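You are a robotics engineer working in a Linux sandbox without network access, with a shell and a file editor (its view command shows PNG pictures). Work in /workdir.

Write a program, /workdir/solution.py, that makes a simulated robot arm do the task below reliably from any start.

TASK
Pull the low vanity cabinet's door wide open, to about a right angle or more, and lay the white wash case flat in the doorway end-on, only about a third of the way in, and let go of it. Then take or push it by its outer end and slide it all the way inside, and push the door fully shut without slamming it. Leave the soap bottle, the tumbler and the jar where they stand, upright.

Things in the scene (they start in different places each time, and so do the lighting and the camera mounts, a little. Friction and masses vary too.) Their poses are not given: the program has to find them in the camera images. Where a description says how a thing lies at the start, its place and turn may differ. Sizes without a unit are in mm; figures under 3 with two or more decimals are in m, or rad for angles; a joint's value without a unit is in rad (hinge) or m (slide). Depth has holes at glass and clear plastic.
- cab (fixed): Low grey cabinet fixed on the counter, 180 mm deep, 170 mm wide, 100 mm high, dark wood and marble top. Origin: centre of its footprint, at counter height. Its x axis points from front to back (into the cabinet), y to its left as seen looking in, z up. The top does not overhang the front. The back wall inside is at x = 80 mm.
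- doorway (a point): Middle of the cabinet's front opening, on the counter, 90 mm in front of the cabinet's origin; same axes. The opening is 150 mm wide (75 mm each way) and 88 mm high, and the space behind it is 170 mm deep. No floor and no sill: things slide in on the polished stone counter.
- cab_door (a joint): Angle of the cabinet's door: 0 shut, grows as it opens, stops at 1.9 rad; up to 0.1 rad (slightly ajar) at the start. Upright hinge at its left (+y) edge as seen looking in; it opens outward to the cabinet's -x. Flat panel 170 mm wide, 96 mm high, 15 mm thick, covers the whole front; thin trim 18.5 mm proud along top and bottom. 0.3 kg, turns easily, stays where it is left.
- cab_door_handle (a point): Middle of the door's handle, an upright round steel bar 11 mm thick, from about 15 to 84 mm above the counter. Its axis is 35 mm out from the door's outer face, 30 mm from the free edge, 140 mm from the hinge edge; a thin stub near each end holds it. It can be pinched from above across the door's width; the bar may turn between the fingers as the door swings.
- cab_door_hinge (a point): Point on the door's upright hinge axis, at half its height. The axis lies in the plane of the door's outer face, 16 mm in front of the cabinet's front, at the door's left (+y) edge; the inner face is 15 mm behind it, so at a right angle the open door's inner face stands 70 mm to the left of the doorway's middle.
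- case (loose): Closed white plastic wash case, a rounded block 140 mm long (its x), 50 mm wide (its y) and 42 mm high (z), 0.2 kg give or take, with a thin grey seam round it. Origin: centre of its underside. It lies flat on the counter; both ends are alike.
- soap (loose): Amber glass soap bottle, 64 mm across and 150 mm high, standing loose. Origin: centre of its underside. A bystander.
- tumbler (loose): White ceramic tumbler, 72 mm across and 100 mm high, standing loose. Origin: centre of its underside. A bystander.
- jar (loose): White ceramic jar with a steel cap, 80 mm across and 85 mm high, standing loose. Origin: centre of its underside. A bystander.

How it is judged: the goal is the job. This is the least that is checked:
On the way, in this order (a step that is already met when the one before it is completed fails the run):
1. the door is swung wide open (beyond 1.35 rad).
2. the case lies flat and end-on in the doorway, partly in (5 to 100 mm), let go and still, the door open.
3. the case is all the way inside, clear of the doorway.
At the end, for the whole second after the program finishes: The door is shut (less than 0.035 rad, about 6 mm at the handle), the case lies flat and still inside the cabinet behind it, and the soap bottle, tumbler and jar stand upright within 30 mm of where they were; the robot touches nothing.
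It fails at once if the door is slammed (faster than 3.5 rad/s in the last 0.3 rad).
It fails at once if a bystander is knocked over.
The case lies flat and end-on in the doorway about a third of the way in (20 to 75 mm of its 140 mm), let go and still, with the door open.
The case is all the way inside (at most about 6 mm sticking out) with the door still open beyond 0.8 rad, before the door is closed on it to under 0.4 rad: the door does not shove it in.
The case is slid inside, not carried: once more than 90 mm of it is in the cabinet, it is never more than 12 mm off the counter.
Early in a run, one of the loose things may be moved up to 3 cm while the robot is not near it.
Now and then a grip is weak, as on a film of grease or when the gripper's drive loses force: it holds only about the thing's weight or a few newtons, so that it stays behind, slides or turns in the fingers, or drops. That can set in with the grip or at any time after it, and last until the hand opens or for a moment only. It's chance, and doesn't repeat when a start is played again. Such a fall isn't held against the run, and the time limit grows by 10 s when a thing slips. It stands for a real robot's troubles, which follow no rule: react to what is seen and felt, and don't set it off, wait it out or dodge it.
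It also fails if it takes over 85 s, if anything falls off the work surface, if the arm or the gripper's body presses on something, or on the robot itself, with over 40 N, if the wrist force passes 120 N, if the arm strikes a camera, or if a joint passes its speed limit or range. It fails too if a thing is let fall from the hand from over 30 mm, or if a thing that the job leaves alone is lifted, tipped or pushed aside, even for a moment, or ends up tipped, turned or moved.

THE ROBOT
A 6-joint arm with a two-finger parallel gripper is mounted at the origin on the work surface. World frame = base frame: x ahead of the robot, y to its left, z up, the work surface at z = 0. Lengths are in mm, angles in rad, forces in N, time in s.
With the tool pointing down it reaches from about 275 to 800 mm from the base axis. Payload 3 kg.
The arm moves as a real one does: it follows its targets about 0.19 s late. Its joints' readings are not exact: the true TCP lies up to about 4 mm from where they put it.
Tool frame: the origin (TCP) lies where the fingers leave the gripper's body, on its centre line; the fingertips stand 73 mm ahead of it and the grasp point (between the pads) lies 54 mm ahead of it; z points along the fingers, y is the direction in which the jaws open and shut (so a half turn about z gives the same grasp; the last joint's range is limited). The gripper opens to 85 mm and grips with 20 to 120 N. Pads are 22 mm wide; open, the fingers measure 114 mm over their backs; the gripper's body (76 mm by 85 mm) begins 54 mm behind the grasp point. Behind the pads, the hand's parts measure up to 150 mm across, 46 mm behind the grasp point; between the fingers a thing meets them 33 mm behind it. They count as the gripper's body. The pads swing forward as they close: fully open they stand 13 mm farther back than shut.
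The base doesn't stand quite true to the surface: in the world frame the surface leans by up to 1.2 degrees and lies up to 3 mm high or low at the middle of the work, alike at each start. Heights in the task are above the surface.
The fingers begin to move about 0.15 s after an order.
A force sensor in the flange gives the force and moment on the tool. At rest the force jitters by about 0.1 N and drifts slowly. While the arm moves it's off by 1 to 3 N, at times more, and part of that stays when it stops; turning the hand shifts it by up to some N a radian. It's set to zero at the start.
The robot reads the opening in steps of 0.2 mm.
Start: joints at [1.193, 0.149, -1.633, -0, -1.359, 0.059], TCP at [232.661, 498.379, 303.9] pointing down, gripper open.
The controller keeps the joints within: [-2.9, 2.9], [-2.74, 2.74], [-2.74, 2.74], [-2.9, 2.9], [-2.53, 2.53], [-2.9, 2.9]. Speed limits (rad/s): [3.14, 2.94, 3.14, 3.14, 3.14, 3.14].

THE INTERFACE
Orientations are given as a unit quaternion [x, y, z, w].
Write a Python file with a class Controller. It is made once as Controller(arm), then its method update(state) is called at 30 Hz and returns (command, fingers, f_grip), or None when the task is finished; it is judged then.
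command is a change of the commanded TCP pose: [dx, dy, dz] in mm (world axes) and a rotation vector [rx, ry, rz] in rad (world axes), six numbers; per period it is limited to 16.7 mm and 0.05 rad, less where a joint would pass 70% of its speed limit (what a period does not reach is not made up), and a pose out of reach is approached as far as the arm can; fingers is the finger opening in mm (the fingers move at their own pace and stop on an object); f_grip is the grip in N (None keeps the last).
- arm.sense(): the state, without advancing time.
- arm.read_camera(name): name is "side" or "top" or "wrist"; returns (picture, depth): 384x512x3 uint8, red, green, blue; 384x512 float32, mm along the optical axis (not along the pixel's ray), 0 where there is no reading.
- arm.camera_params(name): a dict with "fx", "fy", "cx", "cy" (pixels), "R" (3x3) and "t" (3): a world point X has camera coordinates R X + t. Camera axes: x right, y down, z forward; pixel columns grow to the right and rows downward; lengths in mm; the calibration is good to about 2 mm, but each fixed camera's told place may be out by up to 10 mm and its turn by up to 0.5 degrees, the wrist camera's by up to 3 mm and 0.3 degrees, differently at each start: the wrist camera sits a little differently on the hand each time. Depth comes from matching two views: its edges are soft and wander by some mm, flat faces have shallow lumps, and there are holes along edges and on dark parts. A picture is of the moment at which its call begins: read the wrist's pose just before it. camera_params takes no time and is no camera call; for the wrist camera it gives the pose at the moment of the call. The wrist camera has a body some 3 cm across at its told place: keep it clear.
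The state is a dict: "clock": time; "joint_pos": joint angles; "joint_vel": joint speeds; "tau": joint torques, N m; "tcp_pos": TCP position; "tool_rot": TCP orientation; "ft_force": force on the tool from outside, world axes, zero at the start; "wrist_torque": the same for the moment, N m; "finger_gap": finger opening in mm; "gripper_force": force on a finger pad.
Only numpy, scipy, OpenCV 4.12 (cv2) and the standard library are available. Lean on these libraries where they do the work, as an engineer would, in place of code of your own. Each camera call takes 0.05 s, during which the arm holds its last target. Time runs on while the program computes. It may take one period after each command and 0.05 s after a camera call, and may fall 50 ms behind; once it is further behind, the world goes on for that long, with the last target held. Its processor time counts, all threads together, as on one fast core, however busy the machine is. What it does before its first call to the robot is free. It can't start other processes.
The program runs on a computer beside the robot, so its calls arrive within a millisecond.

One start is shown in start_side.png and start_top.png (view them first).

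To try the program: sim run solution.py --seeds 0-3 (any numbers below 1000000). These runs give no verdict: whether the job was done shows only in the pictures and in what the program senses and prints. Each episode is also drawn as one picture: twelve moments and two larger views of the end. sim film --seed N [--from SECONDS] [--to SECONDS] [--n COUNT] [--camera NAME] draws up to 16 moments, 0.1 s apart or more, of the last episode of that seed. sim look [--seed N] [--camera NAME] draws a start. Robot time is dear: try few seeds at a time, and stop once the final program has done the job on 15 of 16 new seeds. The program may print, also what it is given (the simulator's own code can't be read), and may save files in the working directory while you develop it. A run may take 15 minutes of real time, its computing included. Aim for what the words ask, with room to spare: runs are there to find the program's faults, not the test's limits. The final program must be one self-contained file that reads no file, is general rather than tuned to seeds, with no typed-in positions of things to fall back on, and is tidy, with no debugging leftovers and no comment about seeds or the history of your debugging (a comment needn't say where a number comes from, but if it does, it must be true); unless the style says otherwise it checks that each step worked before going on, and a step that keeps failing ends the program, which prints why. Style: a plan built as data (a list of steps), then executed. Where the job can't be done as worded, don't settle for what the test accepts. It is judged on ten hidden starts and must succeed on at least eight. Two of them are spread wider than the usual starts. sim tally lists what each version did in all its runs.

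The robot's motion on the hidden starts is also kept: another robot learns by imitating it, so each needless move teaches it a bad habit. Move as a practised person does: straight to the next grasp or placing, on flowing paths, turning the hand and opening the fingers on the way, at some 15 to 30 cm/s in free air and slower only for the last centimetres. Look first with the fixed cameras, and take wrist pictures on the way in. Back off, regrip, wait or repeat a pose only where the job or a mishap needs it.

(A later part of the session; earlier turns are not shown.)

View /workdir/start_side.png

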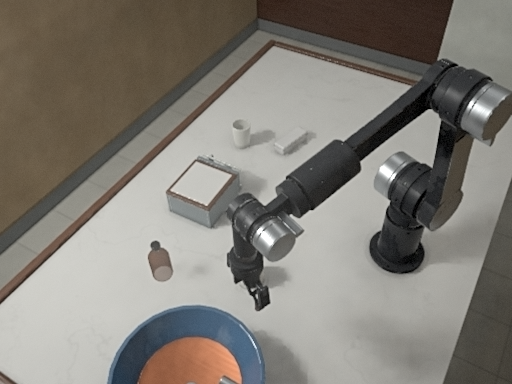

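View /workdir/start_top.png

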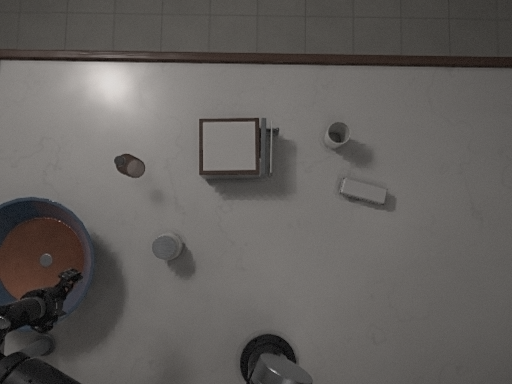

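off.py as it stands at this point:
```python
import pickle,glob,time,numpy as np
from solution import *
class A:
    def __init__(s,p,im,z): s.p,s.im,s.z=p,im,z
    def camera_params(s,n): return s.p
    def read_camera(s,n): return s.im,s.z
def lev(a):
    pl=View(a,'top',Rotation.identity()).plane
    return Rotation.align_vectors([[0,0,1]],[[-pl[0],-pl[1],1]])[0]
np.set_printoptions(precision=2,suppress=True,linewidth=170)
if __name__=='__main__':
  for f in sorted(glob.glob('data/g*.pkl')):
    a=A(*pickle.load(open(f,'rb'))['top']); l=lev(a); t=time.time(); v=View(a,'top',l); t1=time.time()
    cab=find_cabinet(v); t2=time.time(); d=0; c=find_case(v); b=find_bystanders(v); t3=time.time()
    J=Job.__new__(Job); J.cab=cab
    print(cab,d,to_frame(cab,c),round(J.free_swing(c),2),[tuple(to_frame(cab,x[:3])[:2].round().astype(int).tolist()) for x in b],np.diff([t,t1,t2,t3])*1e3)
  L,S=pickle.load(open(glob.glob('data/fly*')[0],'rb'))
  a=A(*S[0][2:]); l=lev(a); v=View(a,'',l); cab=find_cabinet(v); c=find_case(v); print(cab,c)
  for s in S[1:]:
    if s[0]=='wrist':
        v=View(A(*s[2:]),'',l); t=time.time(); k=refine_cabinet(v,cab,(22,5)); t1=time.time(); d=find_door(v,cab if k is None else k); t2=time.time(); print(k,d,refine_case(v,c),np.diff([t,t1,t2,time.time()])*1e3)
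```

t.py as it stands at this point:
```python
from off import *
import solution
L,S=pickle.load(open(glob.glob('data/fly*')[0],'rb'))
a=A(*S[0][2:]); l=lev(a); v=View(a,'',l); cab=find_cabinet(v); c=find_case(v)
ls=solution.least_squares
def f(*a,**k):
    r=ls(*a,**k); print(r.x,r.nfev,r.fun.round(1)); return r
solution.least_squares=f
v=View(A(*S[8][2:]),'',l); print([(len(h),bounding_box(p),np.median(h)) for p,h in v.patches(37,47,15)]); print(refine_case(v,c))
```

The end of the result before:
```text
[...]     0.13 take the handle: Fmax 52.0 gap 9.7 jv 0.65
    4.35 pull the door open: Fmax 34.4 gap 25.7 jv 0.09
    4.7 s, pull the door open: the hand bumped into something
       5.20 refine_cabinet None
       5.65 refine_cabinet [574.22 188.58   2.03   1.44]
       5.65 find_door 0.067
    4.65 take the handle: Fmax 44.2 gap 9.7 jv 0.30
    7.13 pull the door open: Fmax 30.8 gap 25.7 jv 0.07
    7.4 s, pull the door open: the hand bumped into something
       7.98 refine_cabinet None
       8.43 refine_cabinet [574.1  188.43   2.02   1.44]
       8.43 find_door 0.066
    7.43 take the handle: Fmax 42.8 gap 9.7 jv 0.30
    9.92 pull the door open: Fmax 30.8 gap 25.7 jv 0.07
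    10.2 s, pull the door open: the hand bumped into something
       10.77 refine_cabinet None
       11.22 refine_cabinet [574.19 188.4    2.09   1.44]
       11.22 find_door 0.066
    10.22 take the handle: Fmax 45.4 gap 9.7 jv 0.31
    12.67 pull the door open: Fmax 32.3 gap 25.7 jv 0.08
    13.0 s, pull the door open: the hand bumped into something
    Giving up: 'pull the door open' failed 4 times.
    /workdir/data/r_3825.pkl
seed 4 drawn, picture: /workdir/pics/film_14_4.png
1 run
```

```bash
cd /workdir; cat > lg.py <<'E'
import sys; from off import *
L,S,cab,lv=pickle.load(open('data/r_%s.pkl'%sys.argv[1],'rb'))
a,b=map(float,sys.argv[2:4]); k=int(sys.argv[4]) if len(sys.argv)>4 else 1
for st,p,m,g,n in [l for l in L if a<=l[0]['clock']<=b][::k]:
    print('%.2f'%st['clock'],n[:12],to_frame(cab,p),(to_frame(cab,m)-to_frame(cab,p))[:4].round(2),'F',(lv.apply(st['ft_force'])@turn(cab[3])).round(1),g,round(st['finger_gap'],1),round(st['gripper_force'],1))
E
python3 lg.py 3825 3.3 4.8
```

View /workdir/pics/film_14_4.png

```text
3.30 take the han [-151.    -52.63  110.52   -0.06   -0.  ] [ 3.72 -3.79 39.27  0.02] F [-0.1 -2.4  1.9] 40.0 39.9 0.0
3.33 take the han [-151.    -52.63  105.94   -0.06   -0.  ] [ 2.85 -3.12 37.87  0.01] F [-0.6 -2.4  0.8] 40.0 39.9 0.0
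3.37 take the han [-151.    -52.63  101.76   -0.06   -0.  ] [ 2.11 -2.37 35.77  0.01] F [ 0.6 -2.5  1.1] 40.0 39.9 0.0
3.40 take the han [-151.    -52.63   97.93   -0.06   -0.  ] [ 1.55 -1.69 33.32  0.01] F [-0.1 -2.5  0.5] 40.0 39.9 0.0
3.43 take the han [-151.    -52.63   94.46   -0.06   -0.  ] [ 1.13 -1.16 30.7   0.  ] F [-0.9 -3.1 -0. ] 40.0 39.9 0.0
3.47 take the han [-151.    -52.63   91.35   -0.06   -0.  ] [ 0.84 -0.77 28.08  0.  ] F [-0.2 -1.9 -0.6] 40.0 39.9 0.0
3.50 take the han [-151.    -52.63   88.57   -0.06   -0.  ] [ 0.65 -0.5  25.53  0.  ] F [ 0.1 -1.5 -0.3] 40.0 39.9 0.0
3.53 take the han [-151.    -52.63   86.07   -0.06   -0.  ] [ 0.52 -0.33 23.14  0.  ] F [ 0.3 -1.3  0.4] 40.0 39.9 0.0
3.57 take the han [-151.    -52.63   83.91   -0.06   -0.  ] [ 0.44 -0.22 20.86  0.  ] F [-0.3 -2.3  0.5] 40.0 39.9 0.0
3.60 take the han [-151.    -52.63   82.1    -0.06   -0.  ] [ 0.39 -0.16 18.65  0.  ] F [ 0.7 -2.2  0.3] 40.0 39.9 0.0
3.63 take the han [-151.    -52.63   80.66   -0.06   -0.  ] [ 0.36 -0.13 16.47  0.  ] F [ 0.7 -1.9 -0.5] 40.0 39.9 0.0
3.67 take the han [-151.    -52.63   79.57   -0.06   -0.  ] [ 0.34 -0.11 14.3   0.  ] F [ 0.  -1.  -0.4] 40.0 39.9 0.0
3.70 take the han [-151.    -52.63   78.82   -0.06   -0.  ] [ 0.32 -0.11 12.15  0.  ] F [-0.4 -0.8  0.2] 40.0 39.9 0.0
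3.73 take the han [-151.    -52.63   78.35   -0.06   -0.  ] [ 0.31 -0.11 10.06  0.  ] F [-0.3 -1.8  0.9] 40.0 39.9 0.0
3.77 take the han [-151.    -52.63   78.11   -0.06   -0.  ] [ 0.3  -0.1   8.08  0.  ] F [ 0.5 -1.2  0.1] 40.0 39.9 0.0
3.80 take the han [-151.    -52.63   78.03   -0.06   -0.  ] [ 0.29 -0.08  6.27  0.  ] F [-0.2 -1.1  0.3] 40.0 39.9 0.0
3.83 take the han [-151.    -52.63   78.03   -0.06   -0.  ] [ 0.26 -0.06  3.    0.  ] F [ 0.  -1.2  0.7] 40.0 39.9 0.0
3.92 take the han [-151.    -52.63   78.03   -0.06   -0.  ] [ 0.25 -0.07  2.23  0.  ] F [ 0.3 -1.1 -0.3] 0.0 39.9 0.0
3.95 take the han [-151.    -52.63   78.03   -0.06   -0.  ] [ 0.25 -0.08  1.7   0.  ] F [-0. -1.  0.] 0.0 39.9 0.0
3.98 take the han [-151.    -52.63   78.03   -0.06   -0.  ] [ 0.25 -0.11  1.38  0.  ] F [-0.1 -1.3  0.3] 0.0 39.9 0.0
4.02 take the han [-151.    -52.63   78.03   -0.06   -0.  ] [ 0.25 -0.15  1.2   0.  ] F [-0.  -1.4  0.1] 0.0 39.9 0.0
4.05 take the han [-151.    -52.63   78.03   -0.06   -0.  ] [ 0.26 -0.2   1.11  0.  ] F [-0.2 -1.5  0.2] 0.0 39.9 0.0
4.08 take the han [-151.    -52.63   78.03   -0.06   -0.  ] [ 0.26 -0.24  1.06  0.  ] F [-0.2 -1.2  0.1] 0.0 38.7 0.0
4.12 take the han [-151.    -52.63   78.03   -0.06   -0.  ] [ 0.27 -0.26  1.03  0.  ] F [-0.  -1.2  0.2] 0.0 34.1 0.0
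4.15 take the han [-151.    -52.63   78.03   -0.06   -0.  ] [ 0.27 -0.27  1.01  0.  ] F [-0.2 -1.2  0.3] 0.0 29.3 0.0
4.18 take the han [-151.    -52.63   78.03   -0.06   -0.  ] [ 0.27 -0.27  0.97  0.  ] F [-0.2 -1.2  0.5] 0.0 24.2 0.0
4.22 take the han [-151.    -52.63   78.03   -0.06   -0.  ] [ 0.26 -0.25  0.93  0.  ] F [-0.2 -1.5  0.4] 0.0 19.1 0.0
4.25 take the han [-151.    -52.63   78.03   -0.06   -0.  ] [ 0.29  0.03  0.86 -0.  ] F [ 4.2 12.4  4.9] 0.0 14.3 7.0
4.28 take the han [-151.    -52.63   78.03   -0.06   -0.  ] [0.48 1.52 0.55 0.  ] F [15.1 39.7 30.1] 0.0 9.7 33.4
4.32 take the han [-151.    -52.63   78.03   -0.06   -0.  ] [-0.26  1.95  0.58 -0.  ] F [ 3.2 16.6 32.2] 0.0 9.7 35.2
4.35 pull the doo [-151.07  -52.61   78.03   -0.06    0.  ] [0.03 1.89 0.61 0.  ] F [ 5.9 13.3 29.5] 0.0 9.7 34.7
4.38 pull the doo [-151.02  -51.89   78.49   -0.06   -0.  ] [-0.04  1.18  0.15  0.  ] F [ 5.3 14.  29.8] 30.0 9.7 34.8
4.42 pull the doo [-151.04  -51.2    78.57   -0.06   -0.  ] [-0.09  0.5   0.05  0.  ] F [ 4.9 14.8 30.6] 30.0 9.7 34.9
4.45 pull the doo [-151.06  -50.71   78.63   -0.06   -0.  ] [-0.01 -0.   -0.   -0.  ] F [ 5.5 13.9 30. ] 30.0 9.7 34.7
4.48 pull the doo [-151.06  -50.71   78.63   -0.06   -0.  ] [-0.03  0.   -0.   -0.  ] F [ 4.9 14.4 30.1] 30.0 9.7 34.8
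4.52 pull the doo [-151.06  -50.71   78.63   -0.06   -0.  ] [-0.03  0.   -0.   -0.  ] F [ 5.3 14.4 30.2] 30.0 9.7 34.8
4.55 pull the doo [-151.06  -50.71   78.63   -0.06   -0.  ] [-0.05 -0.02 -0.11  0.  ] F [ 3.   8.6 10.4] 30.0 11.1 4.1
4.58 pull the doo [-151.06  -50.71   78.63   -0.06   -0.  ] [-0.2  -0.34 -0.53 -0.  ] F [-1.  -1.9  0.5] 30.0 15.7 0.0
4.62 pull the doo [-151.06  -50.71   78.63   -0.06   -0.  ] [-0.05 -0.53 -1.07 -0.  ] F [ 0.1 -1.4 -0.5] 30.0 20.6 0.0
4.65 take the han [-151.06  -50.71   78.79   -0.06   -0.  ] [-0.05 -0.4  -1.63 -0.  ] F [ 0.3 -1.8  0.5] 40.0 25.7 0.0
4.68 take the han [-151.06  -50.71   79.27   -0.06   -0.  ] [-0.22 -0.03 -2.46 -0.  ] F [-1.  -1.9 -0.2] 40.0 29.3 0.0
4.72 take the han [-151.06  -50.71   80.18   -0.06   -0.  ] [-0.21  0.27 -3.62 -0.  ] F [ 0.1 -1.2 -0. ] 40.0 30.0 0.0
4.75 take the han [-151.06  -50.71   81.66   -0.06   -0.  ] [-0.29  0.42 -5.22 -0.  ] F [-0.3 -1.6  0.5] 40.0 30.0 0.0
4.78 take the han [-151.06  -50.71   83.79   -0.06   -0.  ] [-0.3   0.48 -7.39 -0.  ] F [-0.4 -1.3  0.7] 40.0 30.0 0.0
```

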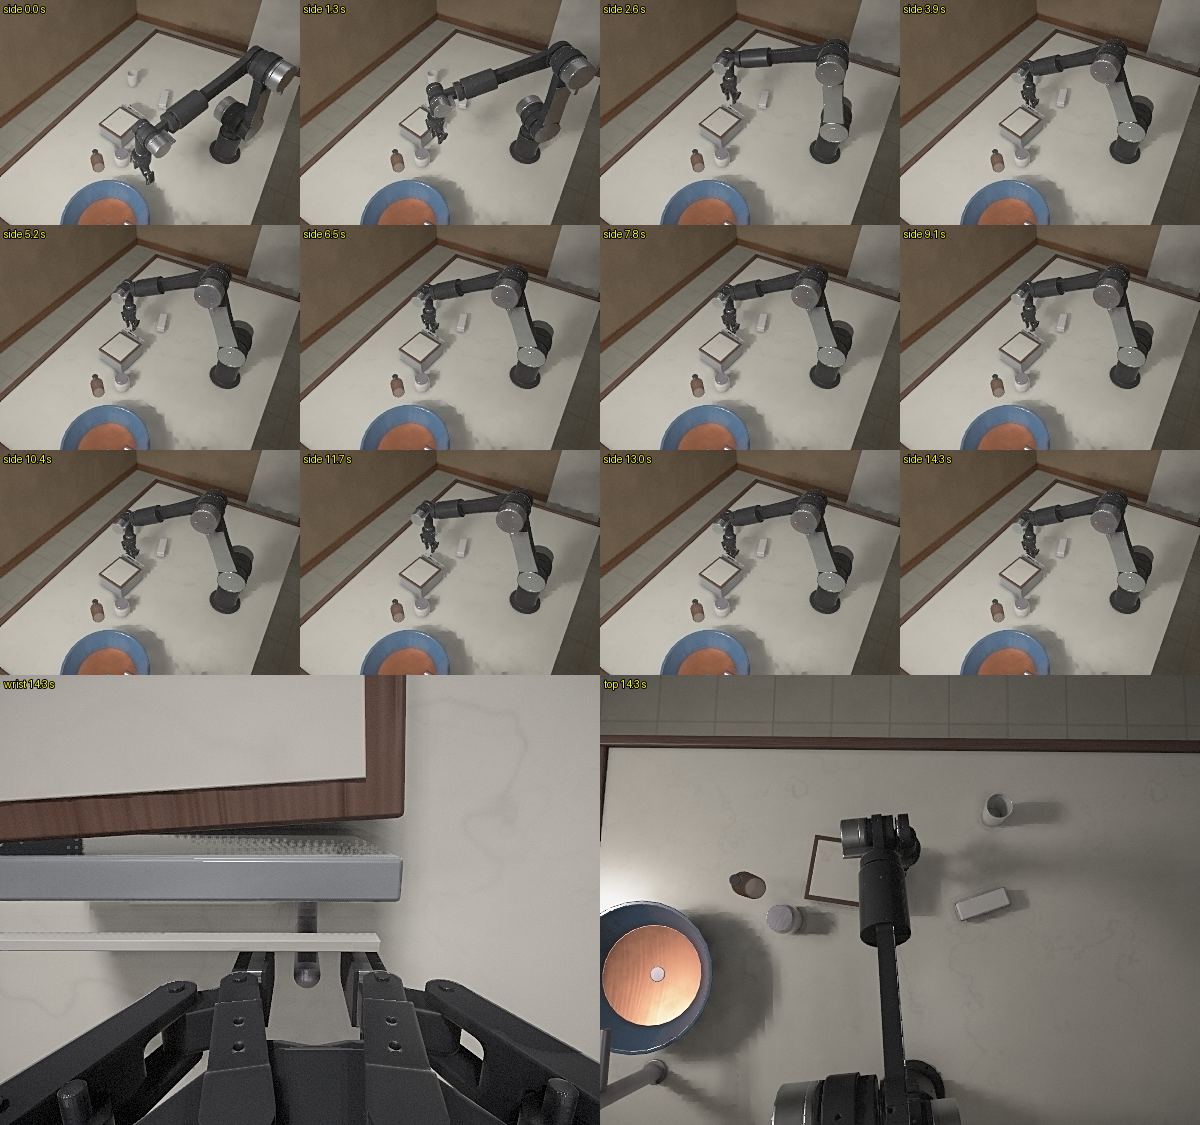

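```bash
cd /workdir; cat > t.py <<'E'
from off import *
def cal(st,p,im,z):
    v,u=np.mgrid[:384,:512]
    W=(np.dstack([(u-p['cx'])/p['fx']*z,(v-p['cy'])/p['fy']*z,z])-p['t'])@p['R']
    T=Rotation.from_quat(st['tool_rot']).inv().apply(W[(z>0)&(z<170)]-st['tcp_pos'])
    r=[]
    for lo,hi in((5,25),(25,45),(10,70)):
        k=(T[:,2]>lo)&(T[:,2]<hi)&(T[:,0]>5)&(abs(T[:,1])<60)
        a,b=T[k&(T[:,1]>0),1],T[k&(T[:,1]<0),1]
        r+=[(np.median(a)+np.median(b))/2,np.mean(np.percentile(a,[5,10,20])+np.percentile(b,[95,90,80]))/2,np.median(T[k,0])]
    return np.array(r),T
for f in sorted(glob.glob('data/g*.pkl')):
    d=pickle.load(open(f,'rb')); print(cal(d['st'],*d['wrist'])[0])
L,S=pickle.load(open(glob.glob('data/fly*')[0],'rb'))
im=np.zeros((600,2000),np.uint8)
for s in S:
    if s[0]=='wrist':
        r,T=cal(*s[1:]); print(round(s[1]['finger_gap']),r)
        if abs(s[1]['finger_gap']-40)<1 or s[1]['finger_gap']>84:
            o=0 if s[1]['finger_gap']>84 else 1000
            for t in T:
                cv2.circle(im,(int(o+380+t[1]*4),int(450-t[2]*4)),0,255); cv2.circle(im,(int(o+820+t[0]*4),int(450-t[2]*4)),0,255)
cv2.imwrite('pics/t.png',im)
E
python3 t.py
```

View /workdir/pics/t.png

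```text
[1.55 1.82 8.93 1.55 1.67 7.88 1.6  1.75 8.18]
[-0.33 -0.48  9.97 -0.64 -0.59  9.1  -0.61 -0.58  9.34]
[2.08 2.43 9.59 2.14 2.43 8.36 2.23 2.4  8.73]
[ 1.05  1.48 10.95  1.08  1.49  9.8   1.18  1.48 10.09]
[ 0.8   1.64 12.71  2.28  2.19 11.77  1.93  2.15 12.23]
[ 0.81  1.04 11.8   0.97  1.24 10.52  0.92  1.22 11.03]
[ 0.03  0.28 10.88  0.08  0.41  9.75  0.05  0.4  10.08]
[ 1.55  1.96 10.83  1.87  2.25 10.    1.92  2.19 10.08]
[-0.19  0.22  9.95  0.25  0.42  8.82  0.17  0.34  9.08]
[ 1.71  2.49 10.89  2.19  2.44  9.85  2.27  2.45 10.2 ]
[1.87 2.   8.61 1.95 2.17 7.55 2.03 2.13 7.92]
[-0.06 -0.08  9.53 -0.45 -0.38  8.58 -0.24 -0.36  8.91]
85 [ 0.57  1.2  11.8   1.39  1.31 10.36  0.96  1.3  10.95]
40 [ 1.5   1.2  12.19  0.97  1.2  11.02  0.76  1.06 11.43]
0 [ 1.21  0.87 12.24  0.04  0.17 11.57 -0.46  0.3  11.88]
20 [ 1.55  1.   12.27  1.13  1.3  11.36  1.37  1.14 11.81]
66 [ 1.62  1.06 12.06  1.18  1.4  10.51  0.89  1.25 11.1 ]
75 [ 0.42  0.82 11.78  1.14  1.43 10.38  0.95  1.34 10.75]
```

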